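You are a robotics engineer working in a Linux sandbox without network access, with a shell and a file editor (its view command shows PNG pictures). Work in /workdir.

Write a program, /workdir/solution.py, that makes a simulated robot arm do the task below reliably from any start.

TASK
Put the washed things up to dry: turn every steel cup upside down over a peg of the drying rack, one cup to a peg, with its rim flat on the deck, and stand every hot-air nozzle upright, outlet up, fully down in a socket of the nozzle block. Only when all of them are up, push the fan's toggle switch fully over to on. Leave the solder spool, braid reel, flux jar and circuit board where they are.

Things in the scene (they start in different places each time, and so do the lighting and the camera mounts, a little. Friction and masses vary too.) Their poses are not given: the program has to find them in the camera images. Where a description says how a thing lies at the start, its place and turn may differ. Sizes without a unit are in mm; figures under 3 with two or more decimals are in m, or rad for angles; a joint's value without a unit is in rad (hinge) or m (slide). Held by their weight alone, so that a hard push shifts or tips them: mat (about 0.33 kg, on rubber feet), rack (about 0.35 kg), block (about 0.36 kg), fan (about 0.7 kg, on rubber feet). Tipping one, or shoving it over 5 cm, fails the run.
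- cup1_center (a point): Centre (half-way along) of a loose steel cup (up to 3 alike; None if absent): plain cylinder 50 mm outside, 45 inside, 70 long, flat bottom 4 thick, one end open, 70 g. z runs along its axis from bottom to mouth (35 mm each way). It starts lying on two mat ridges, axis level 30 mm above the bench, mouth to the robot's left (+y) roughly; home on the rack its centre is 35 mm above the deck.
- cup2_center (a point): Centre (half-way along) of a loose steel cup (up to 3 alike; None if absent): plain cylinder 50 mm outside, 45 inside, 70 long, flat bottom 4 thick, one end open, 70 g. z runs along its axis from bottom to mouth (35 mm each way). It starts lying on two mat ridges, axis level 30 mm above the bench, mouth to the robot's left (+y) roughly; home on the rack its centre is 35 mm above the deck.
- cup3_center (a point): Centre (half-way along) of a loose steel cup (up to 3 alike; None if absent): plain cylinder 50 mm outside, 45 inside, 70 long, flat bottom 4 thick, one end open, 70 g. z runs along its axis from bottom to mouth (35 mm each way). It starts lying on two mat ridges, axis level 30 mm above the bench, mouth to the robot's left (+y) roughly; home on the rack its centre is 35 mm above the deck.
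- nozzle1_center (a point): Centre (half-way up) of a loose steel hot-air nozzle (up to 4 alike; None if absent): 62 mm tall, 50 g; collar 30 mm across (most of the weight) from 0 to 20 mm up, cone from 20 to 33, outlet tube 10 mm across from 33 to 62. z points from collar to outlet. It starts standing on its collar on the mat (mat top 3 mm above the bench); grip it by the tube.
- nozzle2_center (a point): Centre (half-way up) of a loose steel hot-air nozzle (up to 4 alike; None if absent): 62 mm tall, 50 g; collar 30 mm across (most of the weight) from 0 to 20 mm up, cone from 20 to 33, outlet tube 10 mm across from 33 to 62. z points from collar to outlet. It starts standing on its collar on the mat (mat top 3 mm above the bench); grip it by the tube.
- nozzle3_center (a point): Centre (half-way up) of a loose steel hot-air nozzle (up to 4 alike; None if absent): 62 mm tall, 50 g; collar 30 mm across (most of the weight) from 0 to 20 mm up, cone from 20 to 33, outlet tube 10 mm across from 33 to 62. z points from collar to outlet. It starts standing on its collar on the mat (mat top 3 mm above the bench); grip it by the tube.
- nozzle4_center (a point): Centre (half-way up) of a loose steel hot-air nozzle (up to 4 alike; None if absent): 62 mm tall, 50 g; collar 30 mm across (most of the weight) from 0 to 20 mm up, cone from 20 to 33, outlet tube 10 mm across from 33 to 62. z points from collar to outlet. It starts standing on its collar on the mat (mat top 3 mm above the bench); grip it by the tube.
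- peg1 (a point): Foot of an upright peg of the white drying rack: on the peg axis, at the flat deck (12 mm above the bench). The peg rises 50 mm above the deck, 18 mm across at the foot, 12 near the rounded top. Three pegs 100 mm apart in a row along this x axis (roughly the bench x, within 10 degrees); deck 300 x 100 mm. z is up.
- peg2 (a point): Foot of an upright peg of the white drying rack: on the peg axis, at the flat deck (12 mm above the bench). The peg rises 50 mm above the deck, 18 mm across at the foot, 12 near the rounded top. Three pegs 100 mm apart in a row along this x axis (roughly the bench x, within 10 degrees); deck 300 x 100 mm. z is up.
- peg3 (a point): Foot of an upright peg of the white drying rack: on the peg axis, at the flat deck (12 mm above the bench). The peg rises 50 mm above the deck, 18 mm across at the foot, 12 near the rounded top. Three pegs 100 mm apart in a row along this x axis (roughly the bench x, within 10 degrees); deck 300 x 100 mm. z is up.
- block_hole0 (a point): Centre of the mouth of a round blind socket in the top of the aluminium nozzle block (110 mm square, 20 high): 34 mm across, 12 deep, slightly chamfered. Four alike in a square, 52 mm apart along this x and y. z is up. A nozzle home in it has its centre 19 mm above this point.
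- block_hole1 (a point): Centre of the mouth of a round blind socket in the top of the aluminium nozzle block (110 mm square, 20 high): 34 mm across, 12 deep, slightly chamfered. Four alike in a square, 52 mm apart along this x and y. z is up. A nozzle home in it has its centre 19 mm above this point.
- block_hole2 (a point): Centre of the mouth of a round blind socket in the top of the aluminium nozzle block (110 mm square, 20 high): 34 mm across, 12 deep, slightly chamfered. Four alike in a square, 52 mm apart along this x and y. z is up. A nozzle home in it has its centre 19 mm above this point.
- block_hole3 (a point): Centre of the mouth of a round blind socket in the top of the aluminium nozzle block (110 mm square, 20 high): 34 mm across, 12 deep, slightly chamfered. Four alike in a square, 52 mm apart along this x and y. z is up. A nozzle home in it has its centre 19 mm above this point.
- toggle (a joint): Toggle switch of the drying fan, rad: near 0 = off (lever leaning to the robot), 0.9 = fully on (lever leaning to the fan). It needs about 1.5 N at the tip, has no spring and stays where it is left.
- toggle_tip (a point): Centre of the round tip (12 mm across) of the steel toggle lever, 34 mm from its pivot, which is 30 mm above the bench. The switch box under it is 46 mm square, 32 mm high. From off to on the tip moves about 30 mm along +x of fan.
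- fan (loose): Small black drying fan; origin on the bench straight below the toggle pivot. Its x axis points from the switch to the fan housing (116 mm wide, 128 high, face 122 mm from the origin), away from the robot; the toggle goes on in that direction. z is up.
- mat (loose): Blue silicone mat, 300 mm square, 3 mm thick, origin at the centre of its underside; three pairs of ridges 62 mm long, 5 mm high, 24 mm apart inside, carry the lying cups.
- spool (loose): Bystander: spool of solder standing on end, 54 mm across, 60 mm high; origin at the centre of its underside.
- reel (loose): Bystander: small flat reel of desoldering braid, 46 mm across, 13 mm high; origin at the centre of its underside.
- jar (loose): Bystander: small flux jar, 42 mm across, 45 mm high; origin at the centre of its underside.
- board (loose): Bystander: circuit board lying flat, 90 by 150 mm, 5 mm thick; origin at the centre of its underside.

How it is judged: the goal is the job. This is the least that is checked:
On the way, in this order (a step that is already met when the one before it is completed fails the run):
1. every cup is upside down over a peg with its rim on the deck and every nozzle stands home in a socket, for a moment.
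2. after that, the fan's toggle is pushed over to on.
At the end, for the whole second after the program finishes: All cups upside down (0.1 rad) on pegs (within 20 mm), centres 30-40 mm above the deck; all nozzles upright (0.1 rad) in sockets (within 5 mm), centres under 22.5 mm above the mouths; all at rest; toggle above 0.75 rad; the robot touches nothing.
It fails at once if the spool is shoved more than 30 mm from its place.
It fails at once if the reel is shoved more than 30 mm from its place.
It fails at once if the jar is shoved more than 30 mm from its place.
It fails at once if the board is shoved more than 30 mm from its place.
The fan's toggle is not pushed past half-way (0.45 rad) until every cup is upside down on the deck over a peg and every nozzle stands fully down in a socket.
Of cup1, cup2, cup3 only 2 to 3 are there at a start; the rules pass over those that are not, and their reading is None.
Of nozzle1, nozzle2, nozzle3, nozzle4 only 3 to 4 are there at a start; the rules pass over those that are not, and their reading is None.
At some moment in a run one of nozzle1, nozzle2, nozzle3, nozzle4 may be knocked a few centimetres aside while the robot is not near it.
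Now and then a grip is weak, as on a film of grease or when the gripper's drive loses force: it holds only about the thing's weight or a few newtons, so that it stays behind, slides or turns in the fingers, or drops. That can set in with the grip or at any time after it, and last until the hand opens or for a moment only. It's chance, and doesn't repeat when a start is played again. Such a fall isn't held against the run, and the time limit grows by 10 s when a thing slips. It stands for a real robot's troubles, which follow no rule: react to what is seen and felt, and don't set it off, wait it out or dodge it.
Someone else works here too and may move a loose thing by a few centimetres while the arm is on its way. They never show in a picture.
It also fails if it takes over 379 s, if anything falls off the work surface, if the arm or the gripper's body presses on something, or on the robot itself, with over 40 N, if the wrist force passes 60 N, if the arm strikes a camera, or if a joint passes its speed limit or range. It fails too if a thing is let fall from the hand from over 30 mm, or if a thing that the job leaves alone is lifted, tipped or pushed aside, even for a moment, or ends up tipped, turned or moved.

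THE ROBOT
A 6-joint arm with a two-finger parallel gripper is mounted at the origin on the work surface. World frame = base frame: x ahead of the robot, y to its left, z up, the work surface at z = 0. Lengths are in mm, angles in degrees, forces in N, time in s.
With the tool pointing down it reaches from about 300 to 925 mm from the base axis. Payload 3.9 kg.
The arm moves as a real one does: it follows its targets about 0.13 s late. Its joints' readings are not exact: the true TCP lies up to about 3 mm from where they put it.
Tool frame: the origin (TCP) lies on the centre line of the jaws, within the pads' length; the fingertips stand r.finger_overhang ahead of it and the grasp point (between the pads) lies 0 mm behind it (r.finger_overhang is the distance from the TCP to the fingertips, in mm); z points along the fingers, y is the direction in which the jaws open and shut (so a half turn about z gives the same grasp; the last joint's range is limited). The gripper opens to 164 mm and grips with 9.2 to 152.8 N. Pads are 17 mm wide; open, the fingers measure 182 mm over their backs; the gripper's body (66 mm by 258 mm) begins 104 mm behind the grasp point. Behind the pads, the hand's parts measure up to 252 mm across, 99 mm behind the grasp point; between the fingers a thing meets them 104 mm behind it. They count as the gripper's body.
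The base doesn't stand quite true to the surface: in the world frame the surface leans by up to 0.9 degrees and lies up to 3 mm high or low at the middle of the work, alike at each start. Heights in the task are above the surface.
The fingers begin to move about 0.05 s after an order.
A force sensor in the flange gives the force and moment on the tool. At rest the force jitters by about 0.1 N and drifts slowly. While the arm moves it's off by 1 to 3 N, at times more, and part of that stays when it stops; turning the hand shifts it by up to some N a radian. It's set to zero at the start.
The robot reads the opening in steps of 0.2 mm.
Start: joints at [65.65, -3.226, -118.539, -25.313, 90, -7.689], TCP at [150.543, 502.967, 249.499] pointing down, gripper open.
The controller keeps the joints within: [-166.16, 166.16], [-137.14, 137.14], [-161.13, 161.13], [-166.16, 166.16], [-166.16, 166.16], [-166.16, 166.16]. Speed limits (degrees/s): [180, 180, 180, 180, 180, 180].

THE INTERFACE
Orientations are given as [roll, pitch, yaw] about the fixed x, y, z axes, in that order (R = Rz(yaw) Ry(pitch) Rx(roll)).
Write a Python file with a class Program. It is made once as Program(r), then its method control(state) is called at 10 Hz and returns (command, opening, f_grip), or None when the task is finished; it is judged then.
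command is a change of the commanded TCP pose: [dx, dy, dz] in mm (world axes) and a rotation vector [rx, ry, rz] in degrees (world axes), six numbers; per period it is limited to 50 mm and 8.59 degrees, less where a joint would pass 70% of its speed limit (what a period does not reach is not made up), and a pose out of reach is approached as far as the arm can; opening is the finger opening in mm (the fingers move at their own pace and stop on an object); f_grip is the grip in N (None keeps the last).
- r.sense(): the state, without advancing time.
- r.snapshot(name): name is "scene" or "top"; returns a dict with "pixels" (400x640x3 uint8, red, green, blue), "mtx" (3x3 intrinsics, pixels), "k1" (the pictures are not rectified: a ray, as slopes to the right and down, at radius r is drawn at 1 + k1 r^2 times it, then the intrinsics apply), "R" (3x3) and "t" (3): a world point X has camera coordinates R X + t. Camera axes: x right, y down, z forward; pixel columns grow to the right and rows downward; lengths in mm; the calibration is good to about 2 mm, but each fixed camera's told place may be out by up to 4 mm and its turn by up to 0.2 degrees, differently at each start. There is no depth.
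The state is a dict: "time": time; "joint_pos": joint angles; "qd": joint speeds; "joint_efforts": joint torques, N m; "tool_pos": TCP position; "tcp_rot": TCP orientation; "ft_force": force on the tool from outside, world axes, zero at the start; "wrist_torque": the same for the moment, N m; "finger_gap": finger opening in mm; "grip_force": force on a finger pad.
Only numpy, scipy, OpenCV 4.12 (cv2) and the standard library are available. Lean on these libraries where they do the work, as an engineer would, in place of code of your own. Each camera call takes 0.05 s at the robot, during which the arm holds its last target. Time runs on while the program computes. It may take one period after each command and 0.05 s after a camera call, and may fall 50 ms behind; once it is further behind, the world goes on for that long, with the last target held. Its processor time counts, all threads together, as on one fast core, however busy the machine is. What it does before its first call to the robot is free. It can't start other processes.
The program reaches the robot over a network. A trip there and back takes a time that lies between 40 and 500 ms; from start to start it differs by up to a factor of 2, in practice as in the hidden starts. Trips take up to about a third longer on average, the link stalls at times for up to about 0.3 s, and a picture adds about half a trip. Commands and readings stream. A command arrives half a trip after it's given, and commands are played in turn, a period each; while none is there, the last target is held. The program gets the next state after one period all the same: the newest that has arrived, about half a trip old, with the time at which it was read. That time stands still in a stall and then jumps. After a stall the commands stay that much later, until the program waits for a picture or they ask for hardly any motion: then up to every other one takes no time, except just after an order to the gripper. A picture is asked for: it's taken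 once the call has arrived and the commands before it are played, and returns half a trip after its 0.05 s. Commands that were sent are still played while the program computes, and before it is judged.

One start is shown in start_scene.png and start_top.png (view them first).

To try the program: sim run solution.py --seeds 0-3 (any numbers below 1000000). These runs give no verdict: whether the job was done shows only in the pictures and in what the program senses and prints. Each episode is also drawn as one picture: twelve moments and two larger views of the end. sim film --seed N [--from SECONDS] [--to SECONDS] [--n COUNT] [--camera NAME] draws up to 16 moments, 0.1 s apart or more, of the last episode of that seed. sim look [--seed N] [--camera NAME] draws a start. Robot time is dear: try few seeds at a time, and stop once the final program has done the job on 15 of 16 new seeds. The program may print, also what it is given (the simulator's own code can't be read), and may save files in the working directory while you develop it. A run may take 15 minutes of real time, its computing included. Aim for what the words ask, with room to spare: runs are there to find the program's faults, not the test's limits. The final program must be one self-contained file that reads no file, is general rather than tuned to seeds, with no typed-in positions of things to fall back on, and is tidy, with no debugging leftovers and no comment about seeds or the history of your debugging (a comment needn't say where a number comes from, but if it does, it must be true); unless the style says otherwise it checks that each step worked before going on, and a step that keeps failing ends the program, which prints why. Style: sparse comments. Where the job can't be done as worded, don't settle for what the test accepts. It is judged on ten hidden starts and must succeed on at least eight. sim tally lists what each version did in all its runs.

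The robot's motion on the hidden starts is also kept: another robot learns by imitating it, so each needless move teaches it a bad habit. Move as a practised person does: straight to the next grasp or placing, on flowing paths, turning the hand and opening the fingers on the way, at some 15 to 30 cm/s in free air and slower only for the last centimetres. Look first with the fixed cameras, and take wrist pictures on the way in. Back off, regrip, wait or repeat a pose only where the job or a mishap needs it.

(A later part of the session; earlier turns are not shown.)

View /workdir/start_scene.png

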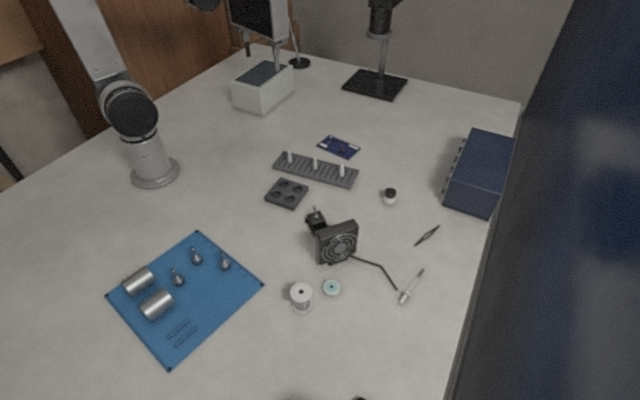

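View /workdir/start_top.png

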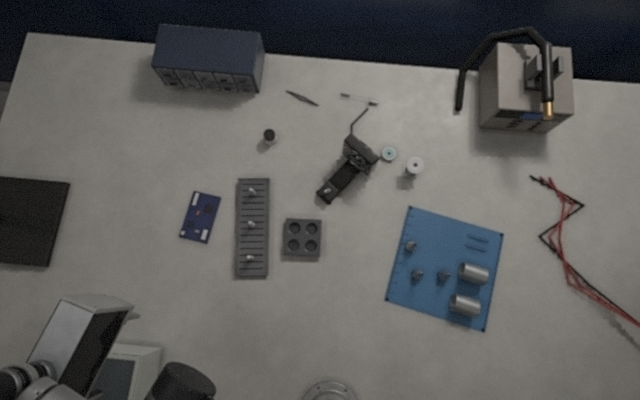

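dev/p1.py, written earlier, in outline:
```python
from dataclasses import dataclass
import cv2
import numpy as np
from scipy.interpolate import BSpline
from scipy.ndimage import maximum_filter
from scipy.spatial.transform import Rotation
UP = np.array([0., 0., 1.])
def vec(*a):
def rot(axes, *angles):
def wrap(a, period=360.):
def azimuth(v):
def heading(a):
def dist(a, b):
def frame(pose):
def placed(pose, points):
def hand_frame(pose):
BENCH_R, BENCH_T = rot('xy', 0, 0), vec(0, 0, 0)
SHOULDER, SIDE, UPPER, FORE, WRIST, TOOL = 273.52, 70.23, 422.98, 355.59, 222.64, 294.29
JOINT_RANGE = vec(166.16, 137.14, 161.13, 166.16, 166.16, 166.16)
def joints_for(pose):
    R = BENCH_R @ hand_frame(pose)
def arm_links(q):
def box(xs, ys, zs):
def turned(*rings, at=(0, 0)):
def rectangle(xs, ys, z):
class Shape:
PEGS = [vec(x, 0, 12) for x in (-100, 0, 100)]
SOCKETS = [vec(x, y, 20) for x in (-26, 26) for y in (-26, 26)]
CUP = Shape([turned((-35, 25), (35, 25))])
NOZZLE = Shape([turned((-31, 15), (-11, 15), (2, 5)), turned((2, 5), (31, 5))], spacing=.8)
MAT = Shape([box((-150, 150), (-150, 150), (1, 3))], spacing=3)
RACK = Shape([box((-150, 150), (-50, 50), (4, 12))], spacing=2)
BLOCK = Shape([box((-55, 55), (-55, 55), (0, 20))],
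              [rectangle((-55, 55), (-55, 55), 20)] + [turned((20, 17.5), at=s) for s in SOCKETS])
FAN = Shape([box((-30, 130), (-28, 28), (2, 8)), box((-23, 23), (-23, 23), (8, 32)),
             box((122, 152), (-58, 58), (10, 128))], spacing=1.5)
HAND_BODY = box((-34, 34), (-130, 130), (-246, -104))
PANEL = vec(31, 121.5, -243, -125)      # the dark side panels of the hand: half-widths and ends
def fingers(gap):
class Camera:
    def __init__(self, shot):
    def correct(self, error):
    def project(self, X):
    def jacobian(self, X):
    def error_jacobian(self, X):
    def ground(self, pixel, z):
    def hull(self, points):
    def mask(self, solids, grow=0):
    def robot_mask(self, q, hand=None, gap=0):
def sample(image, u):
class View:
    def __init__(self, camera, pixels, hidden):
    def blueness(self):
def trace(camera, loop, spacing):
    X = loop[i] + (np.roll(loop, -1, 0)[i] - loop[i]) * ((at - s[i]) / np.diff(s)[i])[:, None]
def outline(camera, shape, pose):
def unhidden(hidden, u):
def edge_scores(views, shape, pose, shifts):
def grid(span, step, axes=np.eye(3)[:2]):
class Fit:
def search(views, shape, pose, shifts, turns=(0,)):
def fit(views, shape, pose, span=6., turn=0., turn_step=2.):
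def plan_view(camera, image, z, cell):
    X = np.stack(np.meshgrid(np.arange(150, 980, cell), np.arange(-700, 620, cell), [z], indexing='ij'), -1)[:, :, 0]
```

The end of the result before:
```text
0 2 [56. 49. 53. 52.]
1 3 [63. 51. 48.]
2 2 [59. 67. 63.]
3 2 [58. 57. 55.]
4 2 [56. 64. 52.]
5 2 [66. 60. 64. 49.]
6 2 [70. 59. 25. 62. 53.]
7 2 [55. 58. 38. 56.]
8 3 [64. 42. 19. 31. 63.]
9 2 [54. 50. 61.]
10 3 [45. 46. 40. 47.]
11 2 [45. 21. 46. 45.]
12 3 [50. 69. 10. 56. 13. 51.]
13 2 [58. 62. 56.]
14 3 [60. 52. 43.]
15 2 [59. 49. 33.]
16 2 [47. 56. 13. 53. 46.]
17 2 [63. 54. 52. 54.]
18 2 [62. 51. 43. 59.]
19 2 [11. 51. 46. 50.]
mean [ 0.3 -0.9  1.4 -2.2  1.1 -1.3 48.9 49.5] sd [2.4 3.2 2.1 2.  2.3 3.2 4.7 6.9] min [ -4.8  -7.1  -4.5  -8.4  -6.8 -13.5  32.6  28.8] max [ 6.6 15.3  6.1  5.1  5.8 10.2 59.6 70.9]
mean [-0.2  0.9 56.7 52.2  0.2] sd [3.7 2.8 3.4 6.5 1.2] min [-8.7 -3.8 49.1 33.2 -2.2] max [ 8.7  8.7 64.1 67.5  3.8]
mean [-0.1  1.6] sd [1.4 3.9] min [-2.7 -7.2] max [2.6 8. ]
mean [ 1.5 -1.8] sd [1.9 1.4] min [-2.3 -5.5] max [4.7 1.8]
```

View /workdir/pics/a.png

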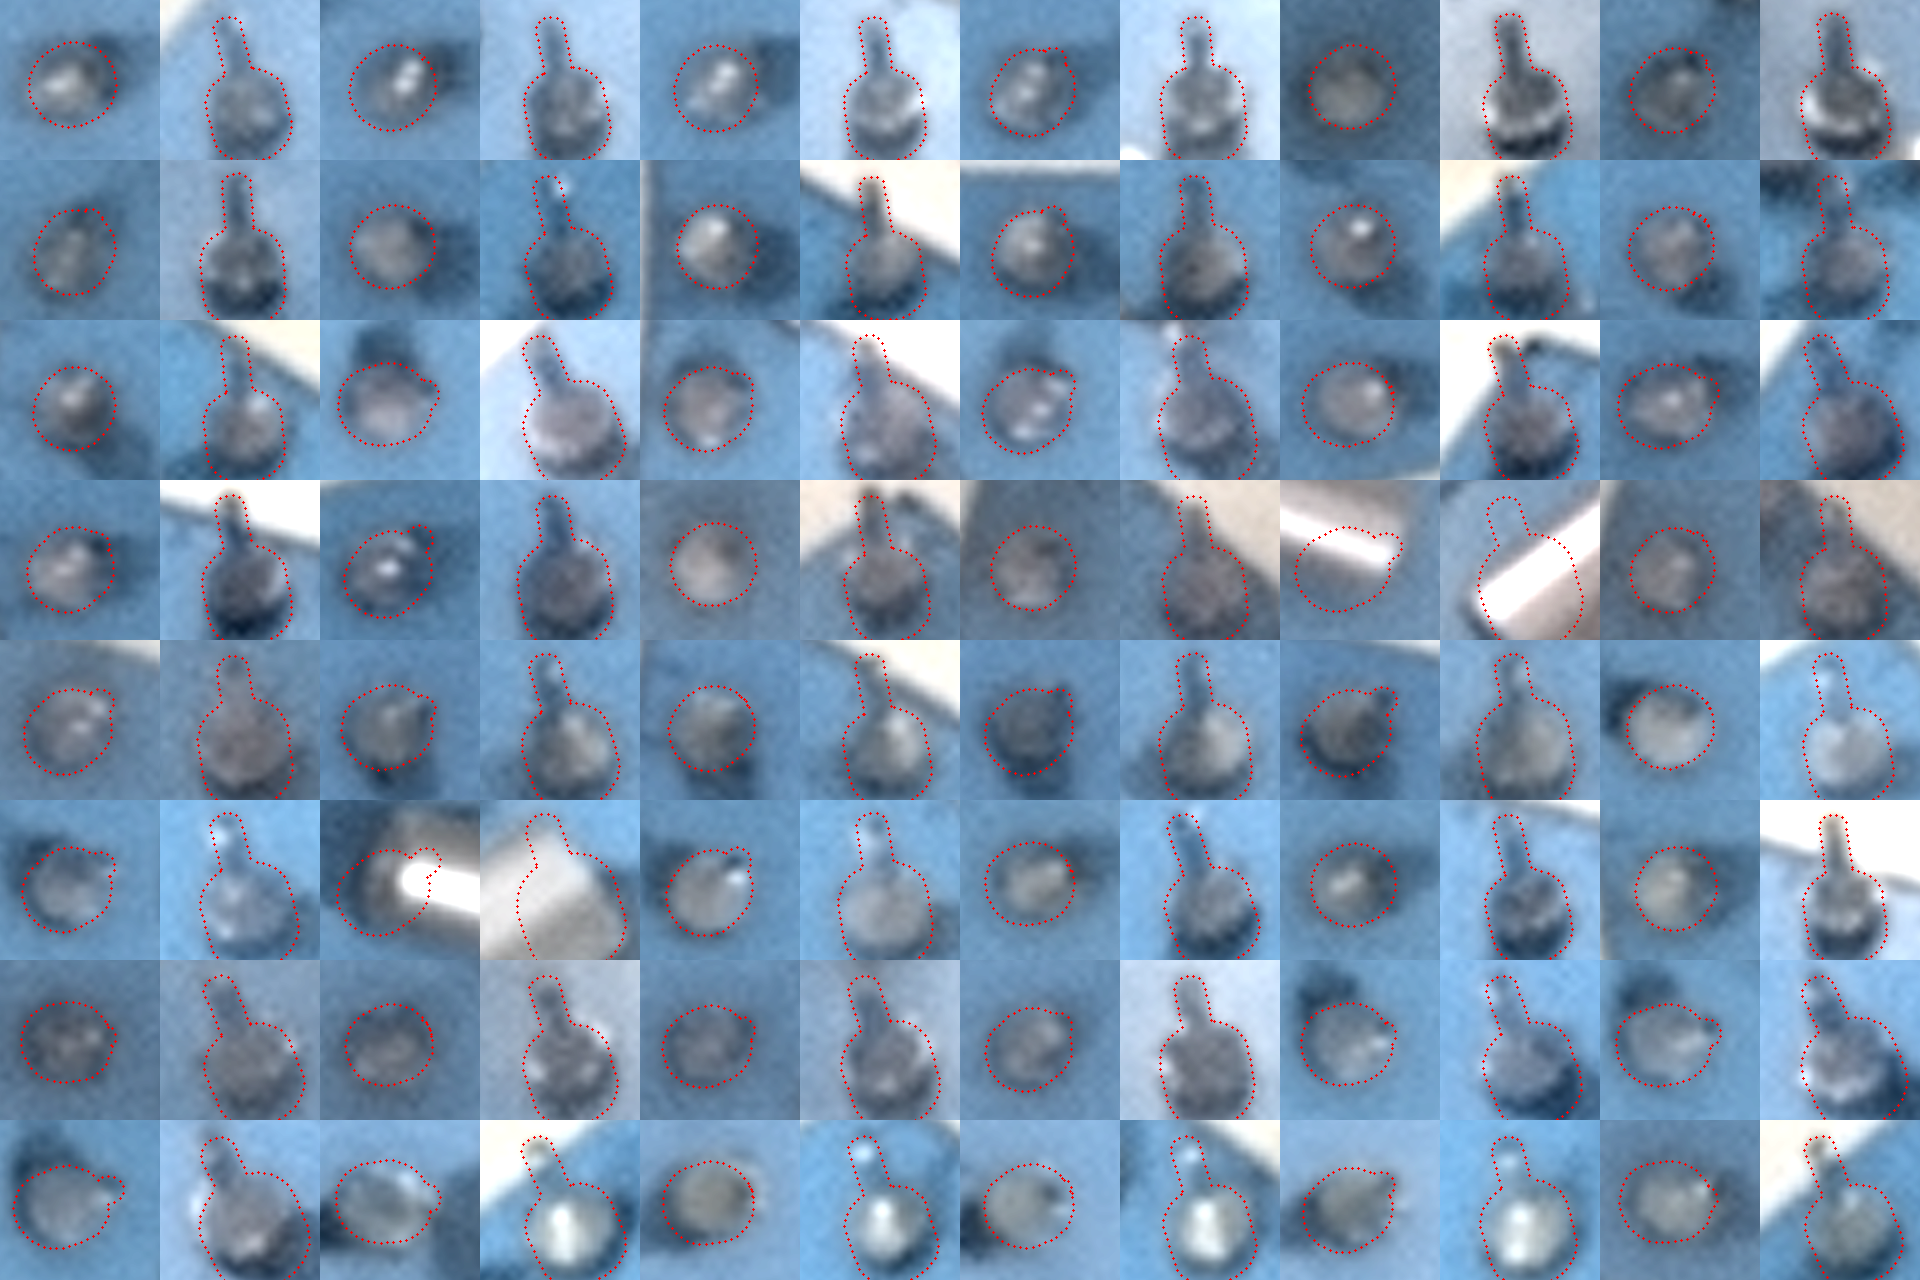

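```bash
cd /workdir; cat > dev/t3.py <<'E'
import sys,pickle,time,copy; sys.path.insert(0,'dev')
import p1; from p1 import *
p1.print=lambda *a,**k:0
np.set_printoptions(precision=1,suppress=True,linewidth=200)
G=[rectangle((x-3.3,x+3.3),(-35,35),12) for x in range(-130,131,20)]
RACKS=[Shape([],G,spacing=1.5),Shape([],G+[rectangle((-150,150),(-50,50),12)],spacing=1.5),Shape([],[rectangle((-133,133),(-35,35),12)]+G)]
def steel_on_mat(view, mat):
    on = view.camera.mask([placed(mat, box((-146, 146), (-146, 146), [3]))]) > 0
    out=[]
    for b in (view.blueness(),view.blue):
        level = cv2.morphologyEx(cv2.GaussianBlur(b,(0,0),1) * on, cv2.MORPH_CLOSE, np.ones((31, 31), np.uint8))
        out.append(1-b/np.maximum(level,.05))
    return np.minimum(*out).clip(0,1).astype(np.float32),on
def flux(view,al,on,shape,pose,span,turns=(0,)):
    S=cv2.merge([cv2.Scharr(al,-1,dx,1-dx,scale=1/32)*cv2.erode(on.astype(np.uint8),np.ones((3,3))) for dx in (1,0)])
    best=(-9,)
    for t in turns:
        p=pose+vec(0,0,0,t,0); u,n=outline(view.camera,shape,p); sh=grid(span,.4)
        g=sample(S,u+(sh@view.camera.jacobian(p[:3]).T)[:,None]); s=-(g*n).sum(-1).mean(1); i=s.argmax()
        if s[i]>best[0]: best=(s[i],p+np.r_[sh[i],0,0])
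    return best
E=[];EC=[];T=[];ER=[];EB=[]
CONE=Shape([turned((-13,13),(2,5))],spacing=.6); TUBE=Shape([turned((0,5),(31,5))],spacing=.6)
for i in range(20):
    d=pickle.load(open('data/s%d.pkl'%i,'rb'))
    V=[View(c:=Camera(s),s['pixels'],c.robot_mask(d[2]['joint_pos'])) for s in d[:2]]
    f=find_fixtures(V[0]); a=fit(V[:1],MAT,f['mat'],12,6); b=fit(V[1:],MAT,a.pose,14,2); off=(b.pose-a.pose)*(1,1,0,0,0)
    r=[]
    for n,S in [('block',BLOCK)]+[('rack',x) for x in RACKS]:
        a2=fit(V[:1],S,f[n],8,6); b2=fit(V[1:],S,a2.pose+off,8,2); r.append((b2.pose-a2.pose)[:2])
    ER.append((np.array(r[1:])-r[0]).ravel())
    A=[steel_on_mat(V[0],a.pose),steel_on_mat(V[1],b.pose)]
    g=A[0][0]*A[0][1]; plan,X=plan_view(V[0].camera,g,25,2)
    if i in(1,6,8,10,11,15): T.append(np.vstack([cv2.resize((A[k][0]*A[k][1]*255)[int(u[1])-65:,int(u[0])-65:][:130,:130],(390,390)) for k in (0,1) for u in [V[k].camera.project(a.pose[:3])]]))
    dt=cv2.distanceTransform((plan>.5).astype(np.uint8),cv2.DIST_L2,5)*2
    n,lab,st,cen=cv2.connectedComponentsWithStats((dt>14).astype(np.uint8))
    cups=[]
    for j in range(1,n):
        if st[j,4]<40: continue
        c=flux(V[0],*A[0],CUP,vec(*X[lab==j].mean(0)[:2],30,a.pose[3]+90,90),10,(-4,-2,0,2,4)); c2=flux(V[1],*A[1],CUP,c[1]+off,8); cups.append(c[1]); 
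        loc=frame(a.pose).T@(c[1][:3]-a.pose[:3])
        EC.append(np.r_[(c2[1]-c[1]-off)[:2],c[0]*100,c2[0]*100,c[1][3]-a.pose[3]-90,wrap(loc[0],95),loc[1]])
    g[V[0].camera.mask([placed(c,CUP.solids[0]) for c in cups],2)>0]=0
    plan,X=plan_view(V[0].camera,cv2.GaussianBlur(g,(0,0),2),25,2)
    pk=np.argwhere((plan==maximum_filter(plan,17))&(plan>.1)); print(i,len(cups),(plan[tuple(pk.T)]*100).round())
    for p in pk:
        if plan[tuple(p)]<.25: continue
        p0=vec(*X[tuple(p)][:2],34,0,0)
        c=flux(V[0],*A[0],CONE,p0,6); c1=flux(V[0],*A[0],NOZZLE,p0,6); 
        c2=fit(V[1:],NOZZLE,c[1]+off,5); c3=flux(V[1],*A[1],CONE,c[1]+off,6); c4=fit(V[1:],TUBE,c[1]+off,4)
        v=V[1].camera.at-p0[:3]; F=frame(vec(0,0,0,azimuth(v),0))[:2,:2]
        E.append(np.r_[(c1[1]-c[1])[:2]@F,(c2.pose-c[1]-off)[:2]@F,(c3[1]-c[1]-off)[:2]@F,(c4.pose-c[1]-off)[:2]@F,c[0]*100,c3[0]*100])
cv2.imwrite('pics/a.png',np.hstack(T))
for e in (E,EC,ER): e=np.array(e); print('mean',e.mean(0),'\nsd  ',e.std(0),'\nmin ',e.min(0),'\nmax ',e.max(0))
E
python3 dev/t3.py
```

View /workdir/pics/a.png

```text
0 2 [55. 48. 52. 52.]
1 3 [62. 50. 48.]
2 2 [59. 65. 60.]
3 2 [58. 57. 54.]
4 2 [56. 64. 52.]
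5 2 [64. 59. 63. 48.]
6 2 [68. 54. 59. 52.]
7 2 [55. 58. 38. 55.]
8 3 [63. 42. 62.]
9 2 [53. 50. 59.]
10 3 [45. 45. 40. 46.]
11 2 [45. 46. 45.]
12 3 [50. 69. 55. 50.]
13 2 [55. 59. 55.]
14 3 [60. 51. 43.]
15 2 [59. 48. 33.]
16 2 [47. 55. 54. 45.]
17 2 [62. 54. 51. 53.]
18 2 [59. 51. 43. 58.]
19 2 [51. 46. 50.]
mean [ 2.1 -0.7  2.3 -0.9  5.2 -0.4 -0.5 -0.8 11.8  9.9] 
sd   [1.6 1.2 2.2 2.2 2.1 2.2 2.8 2.5 1.9 2.9] 
min  [-1.1 -4.3 -6.3 -6.2 -2.6 -6.8 -7.1 -7.1  6.8  1.1] 
max  [ 6.8  2.3  7.6  5.2  8.5  3.7  8.2  5.6 15.2 14.8]
mean [ -0.1   3.3  15.3  11.3   0.2  -0.1 -74.3] 
sd   [3.9 2.2 1.2 3.1 2.  1.5 4.9] 
min  [ -8.   -0.4  11.8   3.8  -4.   -3.2 -83.5] 
max  [  8.    8.   17.9  17.    4.    2.  -67.9]
mean [-4.4  3.4 -0.1  0.3 -5.6  6.8] 
sd   [4.7 6.3 1.4 4.5 5.  7.4] 
min  [-12.4  -7.3  -2.9  -5.6 -13.2  -8.8] 
max  [ 1.7 12.9  2.6  7.7  0.  13.2]
[ WARN:0@14.678] global loadsave.cpp:1063 imwrite_ Unsupported depth image for selected encoder is fallbacked to CV_8U.
```

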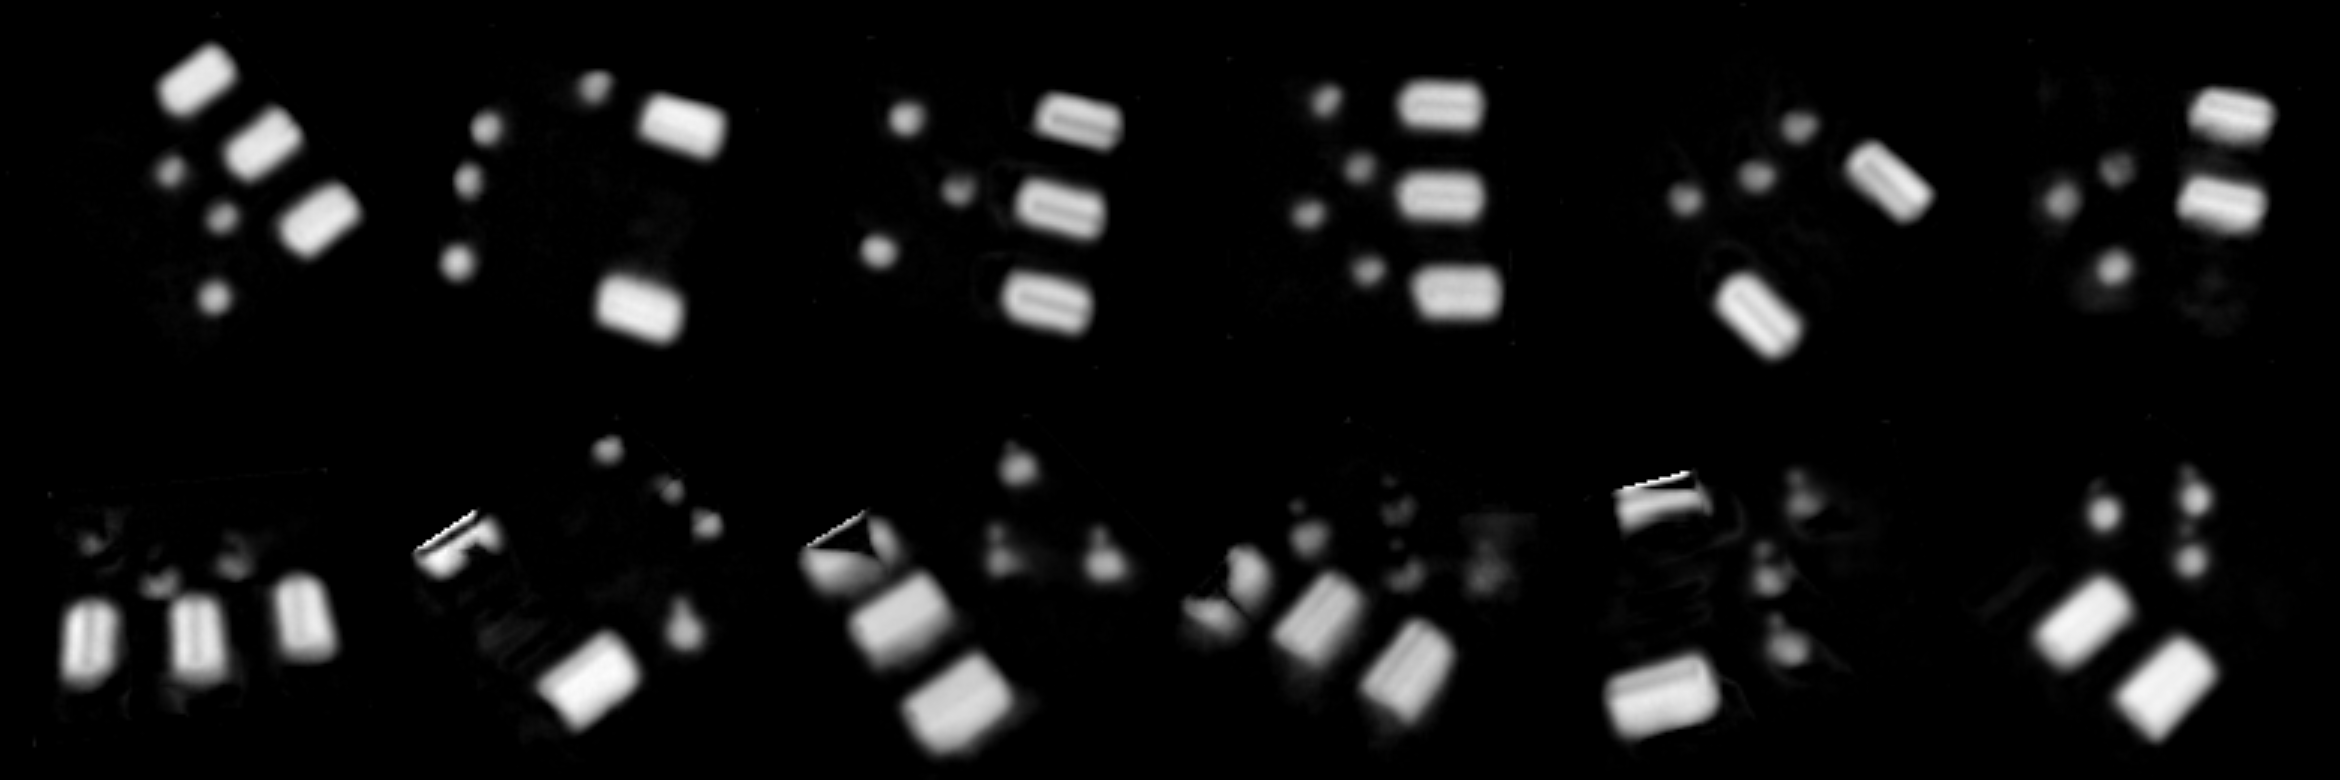

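```bash
cd /workdir; sed -i 's/^        E.append(np.r_\[/        E.append(np.r_[i,/; s/EC.append(np.r_\[/EC.append(np.r_[i,/' dev/t3.py; cat >> dev/t3.py <<'E'
for e in (E,EC):
    e=np.array(e); m=np.array([e[e[:,0]==i].mean(0) for i in range(20)]); print(m); print('within',(e-m[e[:,0].astype(int)]).std(0)*1.25)
E
python3 dev/t3.py 2>&1 | tail -42
```

```text
[[ 0.   0.5 -0.1  2.4  0.3  5.1  1.  -0.3  0.2 12.1  6.9]
 [ 1.   0.9  0.1  2.5  1.3  3.2 -1.6  1.4  1.4 11.8  7.4]
 [ 2.   1.5  0.1  2.5 -1.9  5.8  0.1  0.8 -3.1 13.9  9.2]
 [ 3.   1.5  0.3  3.1 -0.7  6.3  1.  -2.7 -1.8 12.9 11.4]
 [ 4.   2.4 -1.   3.6 -0.1  5.6 -2.4 -1.1 -1.3 13.1  8.5]
 [ 5.   2.1 -0.6  1.8 -0.9  5.4  0.9 -0.8 -0.9 13.5 11.1]
 [ 6.   1.9 -0.6  1.7 -1.4  5.6 -1.1 -0.8 -2.2 13.6 10.1]
 [ 7.   3.5  0.3  2.3 -0.9  6.4  1.8 -1.  -1.8 11.7 11.8]
 [ 8.   3.9 -1.5  2.6 -1.3  7.  -1.5 -0.9  0.6 11.7  9.2]
 [ 9.   0.9  0.   3.1 -1.3  6.3  0.4  0.7 -1.3 12.9  7.4]
 [10.   1.3 -0.1  3.5 -0.5  3.7 -1.3  0.5 -0.3  9.8  5.7]
 [11.   1.8 -0.8  3.   1.7  3.8 -1.8 -2.7  2.1  9.3  8.4]
 [12.   3.3 -1.8  1.5 -2.2  5.6 -1.7 -3.2  0.7 11.5 13.9]
 [13.   2.4 -0.9  2.3 -1.7  7.1  0.4 -1.7 -2.9 11.7 12.2]
 [14.   2.1 -1.9  0.1 -2.9  4.7 -2.2  2.4 -2.3 11.2 11.2]
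 [15.   3.9 -1.   1.5 -0.1  6.9  0.5 -3.9 -0.1  8.7 12.9]
 [16.   1.8 -3.1  0.1 -1.6  4.5 -1.5 -0.1 -1.7  9.7 12.7]
 [17.   1.7 -0.2  4.3 -0.9  4.7  0.2  2.3 -0.3 12.8  6.5]
 [18.   1.1 -0.5  1.9 -0.6  1.7  0.4 -0.1  0.  11.6  9. ]
 [19.   5.  -1.   3.3 -1.9  6.6 -1.5  0.1 -1.1 12.1 11.9]]
within [0.  1.4 1.1 2.5 2.5 2.  2.3 2.8 2.6 1.5 2. ]
[[  0.    3.4   4.6  15.3  10.5   1.   -0.2 -76.1]
 [  1.   -2.8   3.5  15.8  11.1   0.    0.1 -76.2]
 [  2.    0.2   6.2  16.6  14.2  -1.    0.7 -73.5]
 [  3.    4.2   3.8  16.2  12.5   0.   -2.6 -79.2]
 [  4.    1.6   3.8  15.6   8.2  -1.    1.  -77.9]
 [  5.    1.6   1.6  14.6  11.2   0.   -0.5 -72. ]
 [  6.   -4.    6.4  16.2  10.1   1.   -0.4 -70.9]
 [  7.    3.6   0.8  16.4  12.2   0.   -1.4 -72.4]
 [  8.    0.8   1.2  14.8   9.6   0.    0.9 -77.3]
 [  9.   -1.4   5.8  14.7  11.6  -1.    0.2 -73.6]
 [ 10.    0.4   4.4  14.    8.9   0.7   1.1 -73.8]
 [ 11.   -4.    3.8  15.8  10.7   1.   -0.5 -73.5]
 [ 12.   -1.9   2.5  16.4  13.6   1.3  -0.2 -75.3]
 [ 13.   -0.6   4.8  14.8  11.9   1.   -1.  -68.1]
 [ 14.    1.7   1.6  16.2  11.9   2.   -0.1 -73.5]
 [ 15.    0.8   2.6  14.1  14.   -3.   -0.8 -68.1]
 [ 16.   -3.6   3.2  12.7   9.2   0.   -0.3 -77.5]
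 [ 17.   -0.4   3.8  15.5  11.7  -1.   -0.1 -81. ]
 [ 18.   -2.6   2.4  14.7  10.4   1.    1.1 -74. ]
 [ 19.    2.2   1.2  14.5  13.2   0.    0.3 -70.5]]
within [0.  3.8 1.8 0.8 3.4 2.1 1.5 4.6]
```

```bash
cd /workdir; cat >> dev/t3.py <<'E'
e=np.array(E); print(np.cov(e[:,[2,4,6,8]].T)); print(e[:30])
d=pickle.load(open('data/s10.pkl','rb')); p=d[0]['pixels'][190:300,370:490].astype(float)
cv2.imwrite('pics/a.png',np.hstack([cv2.resize(np.clip(x,0,255).astype(np.uint8),None,fx=8,fy=8,interpolation=0) for x in ((p[...,2]-p[...,0])*3+40,p[...,1]*2)]))
E
python3 dev/t3.py 2>&1 | tail -34
```

View /workdir/pics/a.png

```text
[[1.5 1.6 1.1 1. ]
 [1.6 5.  2.  4.4]
 [1.1 2.  5.1 1.5]
 [1.  4.4 1.5 6.2]]
[[ 0.   0.6  0.5  2.1  1.7  4.8 -0.5 -2.4  1.2 13.   7.9]
 [ 0.   0.3 -0.3  1.2  0.9  5.   3.5 -0.2  1.4 11.6  6.8]
 [ 0.   0.6  0.1  2.5 -0.4  6.6  2.4  1.6 -0.4 12.3  7.2]
 [ 0.   0.4 -0.8  3.8 -1.1  4.  -1.3 -0.2 -1.5 11.4  5.5]
 [ 1.   1.7  0.   2.9  2.5  3.1 -5.4  1.9  2.3 13.3  6.3]
 [ 1.   0.6  0.   2.   0.9  4.2  1.2  1.3  1.8 11.3  8.3]
 [ 1.   0.6  0.1  2.7  0.4  2.4 -0.7  1.   0.2 10.9  7.5]
 [ 2.   1.7 -0.6  3.2 -1.8  6.8  1.6 -0.1 -2.2 13.6  9. ]
 [ 2.   0.3 -0.3  3.9 -3.   5.9 -2.3  4.8 -4.8 14.7  6.2]
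 [ 2.   2.4  1.3  0.4 -0.9  4.7  1.1 -2.1 -2.4 13.3 12.4]
 [ 3.   1.7  0.1  5.2  0.4  7.7 -0.5 -0.  -0.5 12.8 10. ]
 [ 3.   1.7  0.7  3.7  1.2  4.8  3.7 -3.5 -0.1 13.1  9.8]
 [ 3.   1.1  0.2  0.4 -3.6  6.3 -0.3 -4.6 -4.9 13.  14.3]
 [ 4.   2.8 -1.6  2.8 -0.9  5.7 -2.7 -0.1  0.2 12.9 10.5]
 [ 4.   3.1 -1.   2.   0.3  8.2 -0.2 -1.8 -2.4 15.2  8.1]
 [ 4.   1.4 -0.3  6.   0.4  2.9 -4.4 -1.4 -1.8 11.2  6.8]
 [ 5.   1.1 -0.2  0.1  0.9  4.8  3.6 -0.5  0.9 14.6 13. ]
 [ 5.   1.5 -0.9  0.8  0.5  5.3 -2.3 -3.6  0.9 13.1 12.1]
 [ 5.   2.6 -0.8  4.4 -2.2  7.   1.5  1.8 -2.3 14.9 10. ]
 [ 5.   3.2 -0.6  1.8 -3.   4.5  0.9 -1.1 -3.3 11.5  9.3]
 [ 6.   0.9 -1.4  7.6 -1.8  7.9 -0.5  3.4 -2.6 13.8 12.8]
 [ 6.   3.5 -0.8  0.1 -2.5  6.1 -2.  -0.2 -3.6 14.3  6.5]
 [ 6.   4.2  0.3  2.4  0.2  7.2 -0.4 -1.4 -1.  14.3 10.8]
 [ 6.  -1.1 -0.6 -3.1 -1.7  1.3 -1.6 -5.  -1.7 11.9 10.5]
 [ 7.   3.1  0.7  1.7  1.1  5.5  2.8 -2.5  0.1 12.  11.4]
 [ 7.   2.3 -0.4  3.2 -3.2  8.5  0.7  0.2 -4.5 13.4 13.9]
 [ 7.   4.7  1.5  3.5  0.5  5.9  3.  -0.6  0.2  8.6 11.4]
 [ 7.   3.8 -0.4  0.7 -2.   5.6  0.7 -1.2 -3.  12.7 10.4]
 [ 8.   1.5 -2.9  1.7 -2.6  7.6 -1.3 -2.3 -1.4 13.1  9.9]
 [ 8.   5.9 -1.   4.8  0.7  6.9 -2.2  0.4  2.2  9.6  7.9]]
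```

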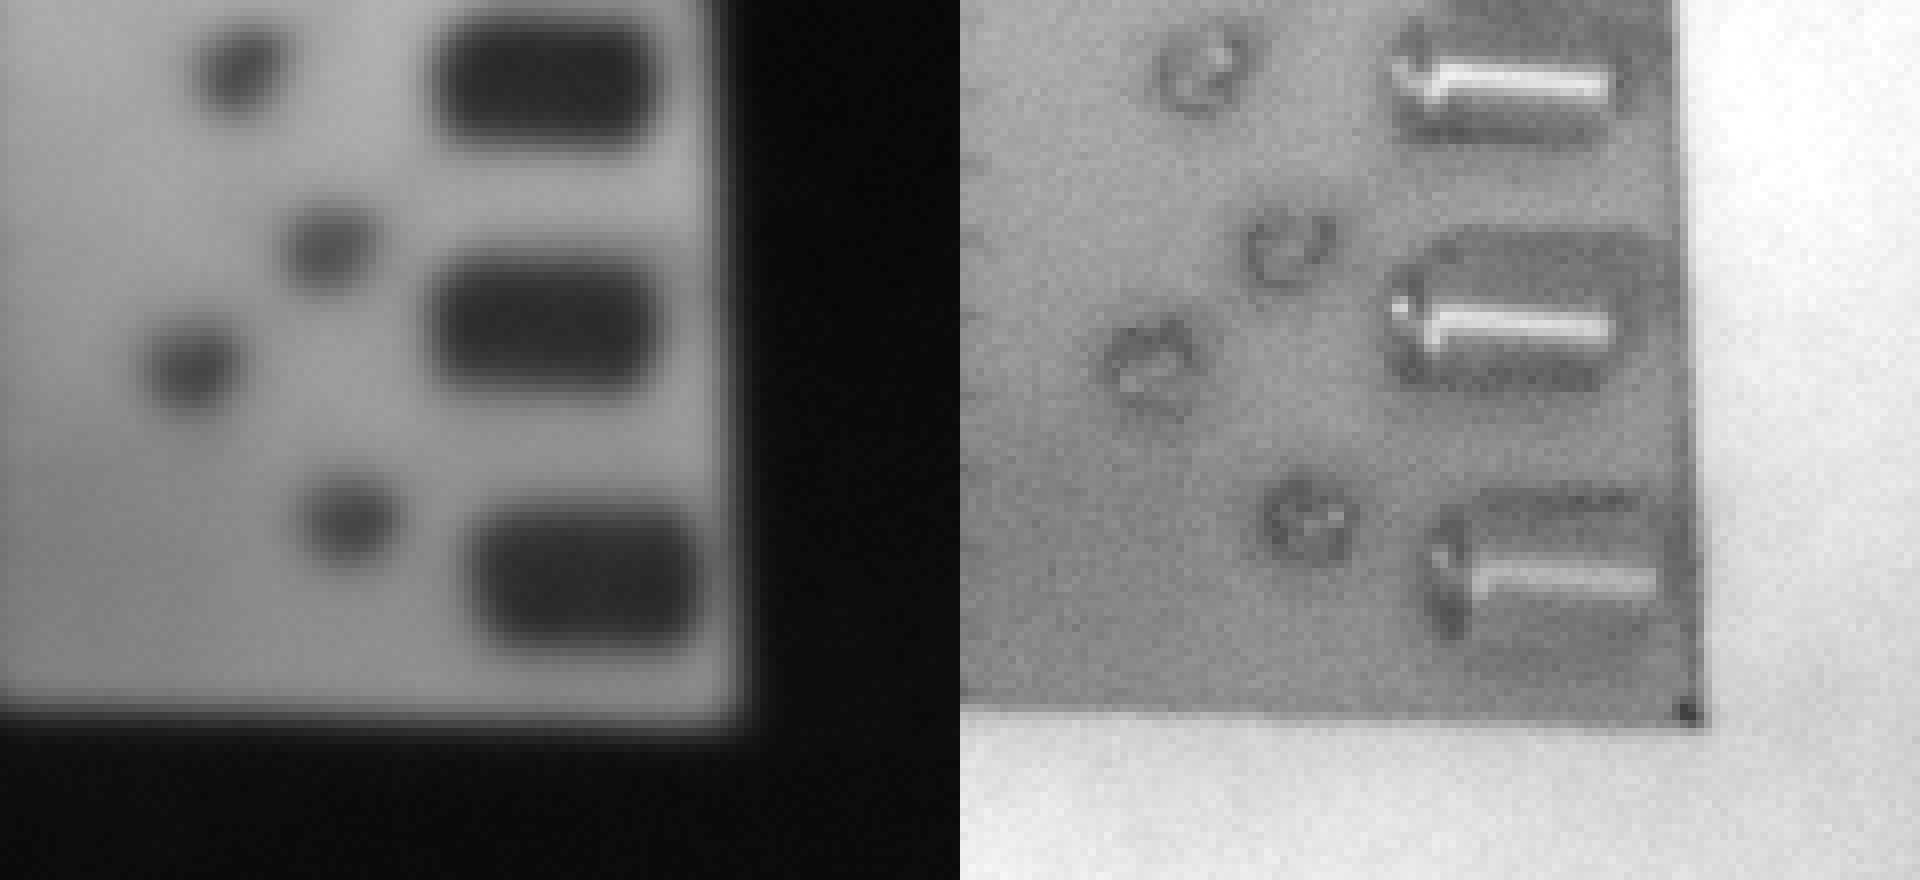

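```bash
cd /workdir; cat >> dev/p1.py <<'E'


def edge_offsets(view, corners, pieces, reach, hidden):
    """For each piece of a dark polygon's sides: its middle, its normal and how far out it really lies."""
    centre, steps, found = view.camera.project(corners.mean(0)), np.arange(-reach, reach + .01, .1), []
    for a, b in zip(corners, np.roll(corners, -1, 0)):
        for part in np.split(np.linspace(a, b, 30 * pieces + 8)[4:-4], pieces):
            u = view.camera.project(part)
            n = (u[-1] - u[0])[::-1] * (1, -1) / dist(u[-1], u[0])
            n *= np.sign(n @ (u[0] - centre))
            ok = unhidden(hidden, u - 2 * n) & unhidden(hidden, u + 2 * n)
            if ok.sum() < 10:
                continue
            slope = sample(view.slopes, u[ok] + steps[:, None, None] * n)[..., :2] @ n
            profile = np.sqrt(slope.clip(0)).mean(1) ** 2
            i = profile.argmax()
            if 8 <= i < len(steps) - 8 and profile[i] > .025:
                weight = (profile[i - 8:i + 9] - .8 * profile[i]).clip(0)
                found.append((part[ok].mean(0), n, steps[i - 8:i + 9] @ weight / weight.sum()))
    return found
E
cat > dev/t4.py <<'E'
import sys,pickle,time,copy; sys.path.insert(0,'dev')
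import p1; from p1 import *
p1.print=lambda *a,**k:0
np.set_printoptions(precision=2,suppress=True,linewidth=200)
exec(open('dev/t3.py').read().split('RACKS=')[1].split('\n',1)[1].split('E=[];')[0])
TUBE=Shape([turned((0,5),(31,5))],spacing=.6)
E=[];RES=[]
for i in range(20):
    d=pickle.load(open('data/s%d.pkl'%i,'rb'))
    V=[View(c:=Camera(s),s['pixels'],c.robot_mask(d[2]['joint_pos'])) for s in d[:2]]
    f=find_fixtures(V[0]); a=fit(V[:1],MAT,f['mat'],12,6); b=fit(V[1:],MAT,a.pose,14,2)
    H=[];z=[]
    for k,p in enumerate((a.pose,b.pose)):
        c=V[k].camera
        for X,n,o in edge_offsets(V[k],placed(p,rectangle((-150,150),(-150,150),2)),2,3,V[k].hidden):
            X0=placed(a.pose,frame(p).T@(X-p[:3])); h=np.zeros(17); h[6*k:6*k+6]=n@c.error_jacobian(X); J=n@c.jacobian(X)
            h[12:15]=J[0],J[1],J@np.cross(UP,X0-a.pose[:3])/100; h[15+k]=1
            H.append(h); z.append(o+n@(c.project(X)-c.project(X0)))
    H=np.array(H);z=np.array(z); P=np.diag(np.r_[([2.3]*3+[.0018]*3)*2,20,20,20,.3,.3]**2)
    x=P@H.T@np.linalg.solve(H@P@H.T+np.eye(len(z))*.15**2,z); RES.append((z-H@x).std()); print(i,len(z),x[12:],RES[-1])
    for k in (0,1): V[k].camera.correct(x[6*k:6*k+6])
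    mat=a.pose+vec(x[12],x[13],0,np.degrees(x[14]/100),0)
    al,on=steel_on_mat(V[0],mat); g=al*on
    plan,X=plan_view(V[0].camera,cv2.GaussianBlur(g,(0,0),2),25,2)
    for p in np.argwhere((plan==maximum_filter(plan,17))&(plan>.25)):
        p0=vec(*X[tuple(p)][:2],34,0,0)
        if (frame(mat).T@(p0[:3]-mat[:3]))[1]<-30: continue
        u=V[0].camera.project(vec(*p0[:2],25)); yy,xx=np.mgrid[:400,:640]
        for _ in range(3):
            ww=np.maximum(g-.1,0)*(np.hypot(xx-u[0],yy-u[1])<7.5); u=vec((ww*xx).sum(),(ww*yy).sum())/ww.sum()
        ce=V[0].camera.ground(u,25); p0[:2]=ce[:2]
        c2=fit(V[1:],NOZZLE,p0,5); c4=fit(V[1:],TUBE,p0,4)
        v=V[1].camera.at-p0[:3]; F=frame(vec(0,0,0,azimuth(v),0))[:2,:2]; r=(ce-V[0].camera.at); r=-r/r[2]
        E.append(np.r_[(c2.pose-p0)[:2]@F,(c4.pose-p0)[:2]@F,r[:2]@F])
E=np.array(E); print(E.mean(0),E.std(0))
for j in range(4):
    A=np.c_[E[:,4+j%2],np.ones(len(E))]; w=np.linalg.lstsq(A,E[:,j],rcond=None)[0]; r=E[:,j]-A@w; print(w,r.std(),np.median(abs(r))*1.48)
E
python3 dev/t4.py
```

```text
0 16 [-3.18  0.7   0.32  0.12  0.56] 0.11680437499166182
1 16 [ 2.16 -2.96 -0.03  0.05  0.31] 0.12806976234493525
2 16 [-3.63  1.18  0.52  0.09 -0.03] 0.059206226243805775
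3 16 [-1.43  1.29 -0.76  0.24 -0.04] 0.0703879157422679
4 16 [1.25 2.07 0.54 0.01 0.3 ] 0.08566886512136289
5 16 [0.74 0.22 0.03 0.08 0.17] 0.07013018778078497
6 16 [ 0.68  2.7  -0.28  0.28  0.28] 0.16572334830270585
7 16 [-1.18  2.17 -0.29  0.11  0.06] 0.04557254683276184
8 16 [ 2.49  1.24  0.43  0.13 -0.02] 0.09527445212798404
9 16 [-3.73  1.49 -0.17  0.14  0.21] 0.14189165320821873
10 16 [ 1.61  2.61 -0.2   0.04  0.31] 0.07925738809232528
11 16 [ 0.2  -0.24  0.32  0.14  0.15] 0.12292454021291035
12 16 [ 1.76 -0.03  0.01  0.22 -0.07] 0.09198790112771384
13 16 [-2.53  1.1  -0.04  0.23 -0.02] 0.06058707958135504
14 16 [-0.44  1.73  0.16  0.19  0.09] 0.06147856948683169
15 16 [-0.64 -0.5   0.33  0.3   0.01] 0.0647586194782859
16 16 [2.86 5.71 0.07 0.28 0.01] 0.07909608129448117
17 16 [ 2.74 -2.61 -0.01  0.08  0.39] 0.14727400303493074
18 16 [1.26 0.23 0.01 0.01 0.15] 0.06584245798069399
19 16 [-3.65 -0.87  0.2   0.1   0.07] 0.0716297163405998
[ 2.58 -0.85 -0.28 -1.02  0.24 -0.06] [2.21 1.54 3.08 1.97 0.06 0.11]
[-6.44  4.1 ] 2.173607198517278 1.8967790079517313
[-3.51 -1.05] 1.5002318070259346 1.163615558991058
[-14.38   3.12] 2.9455881043457914 3.1559744268115972
[-5.9  -1.36] 1.8722985692560465 1.5311216445216262
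```

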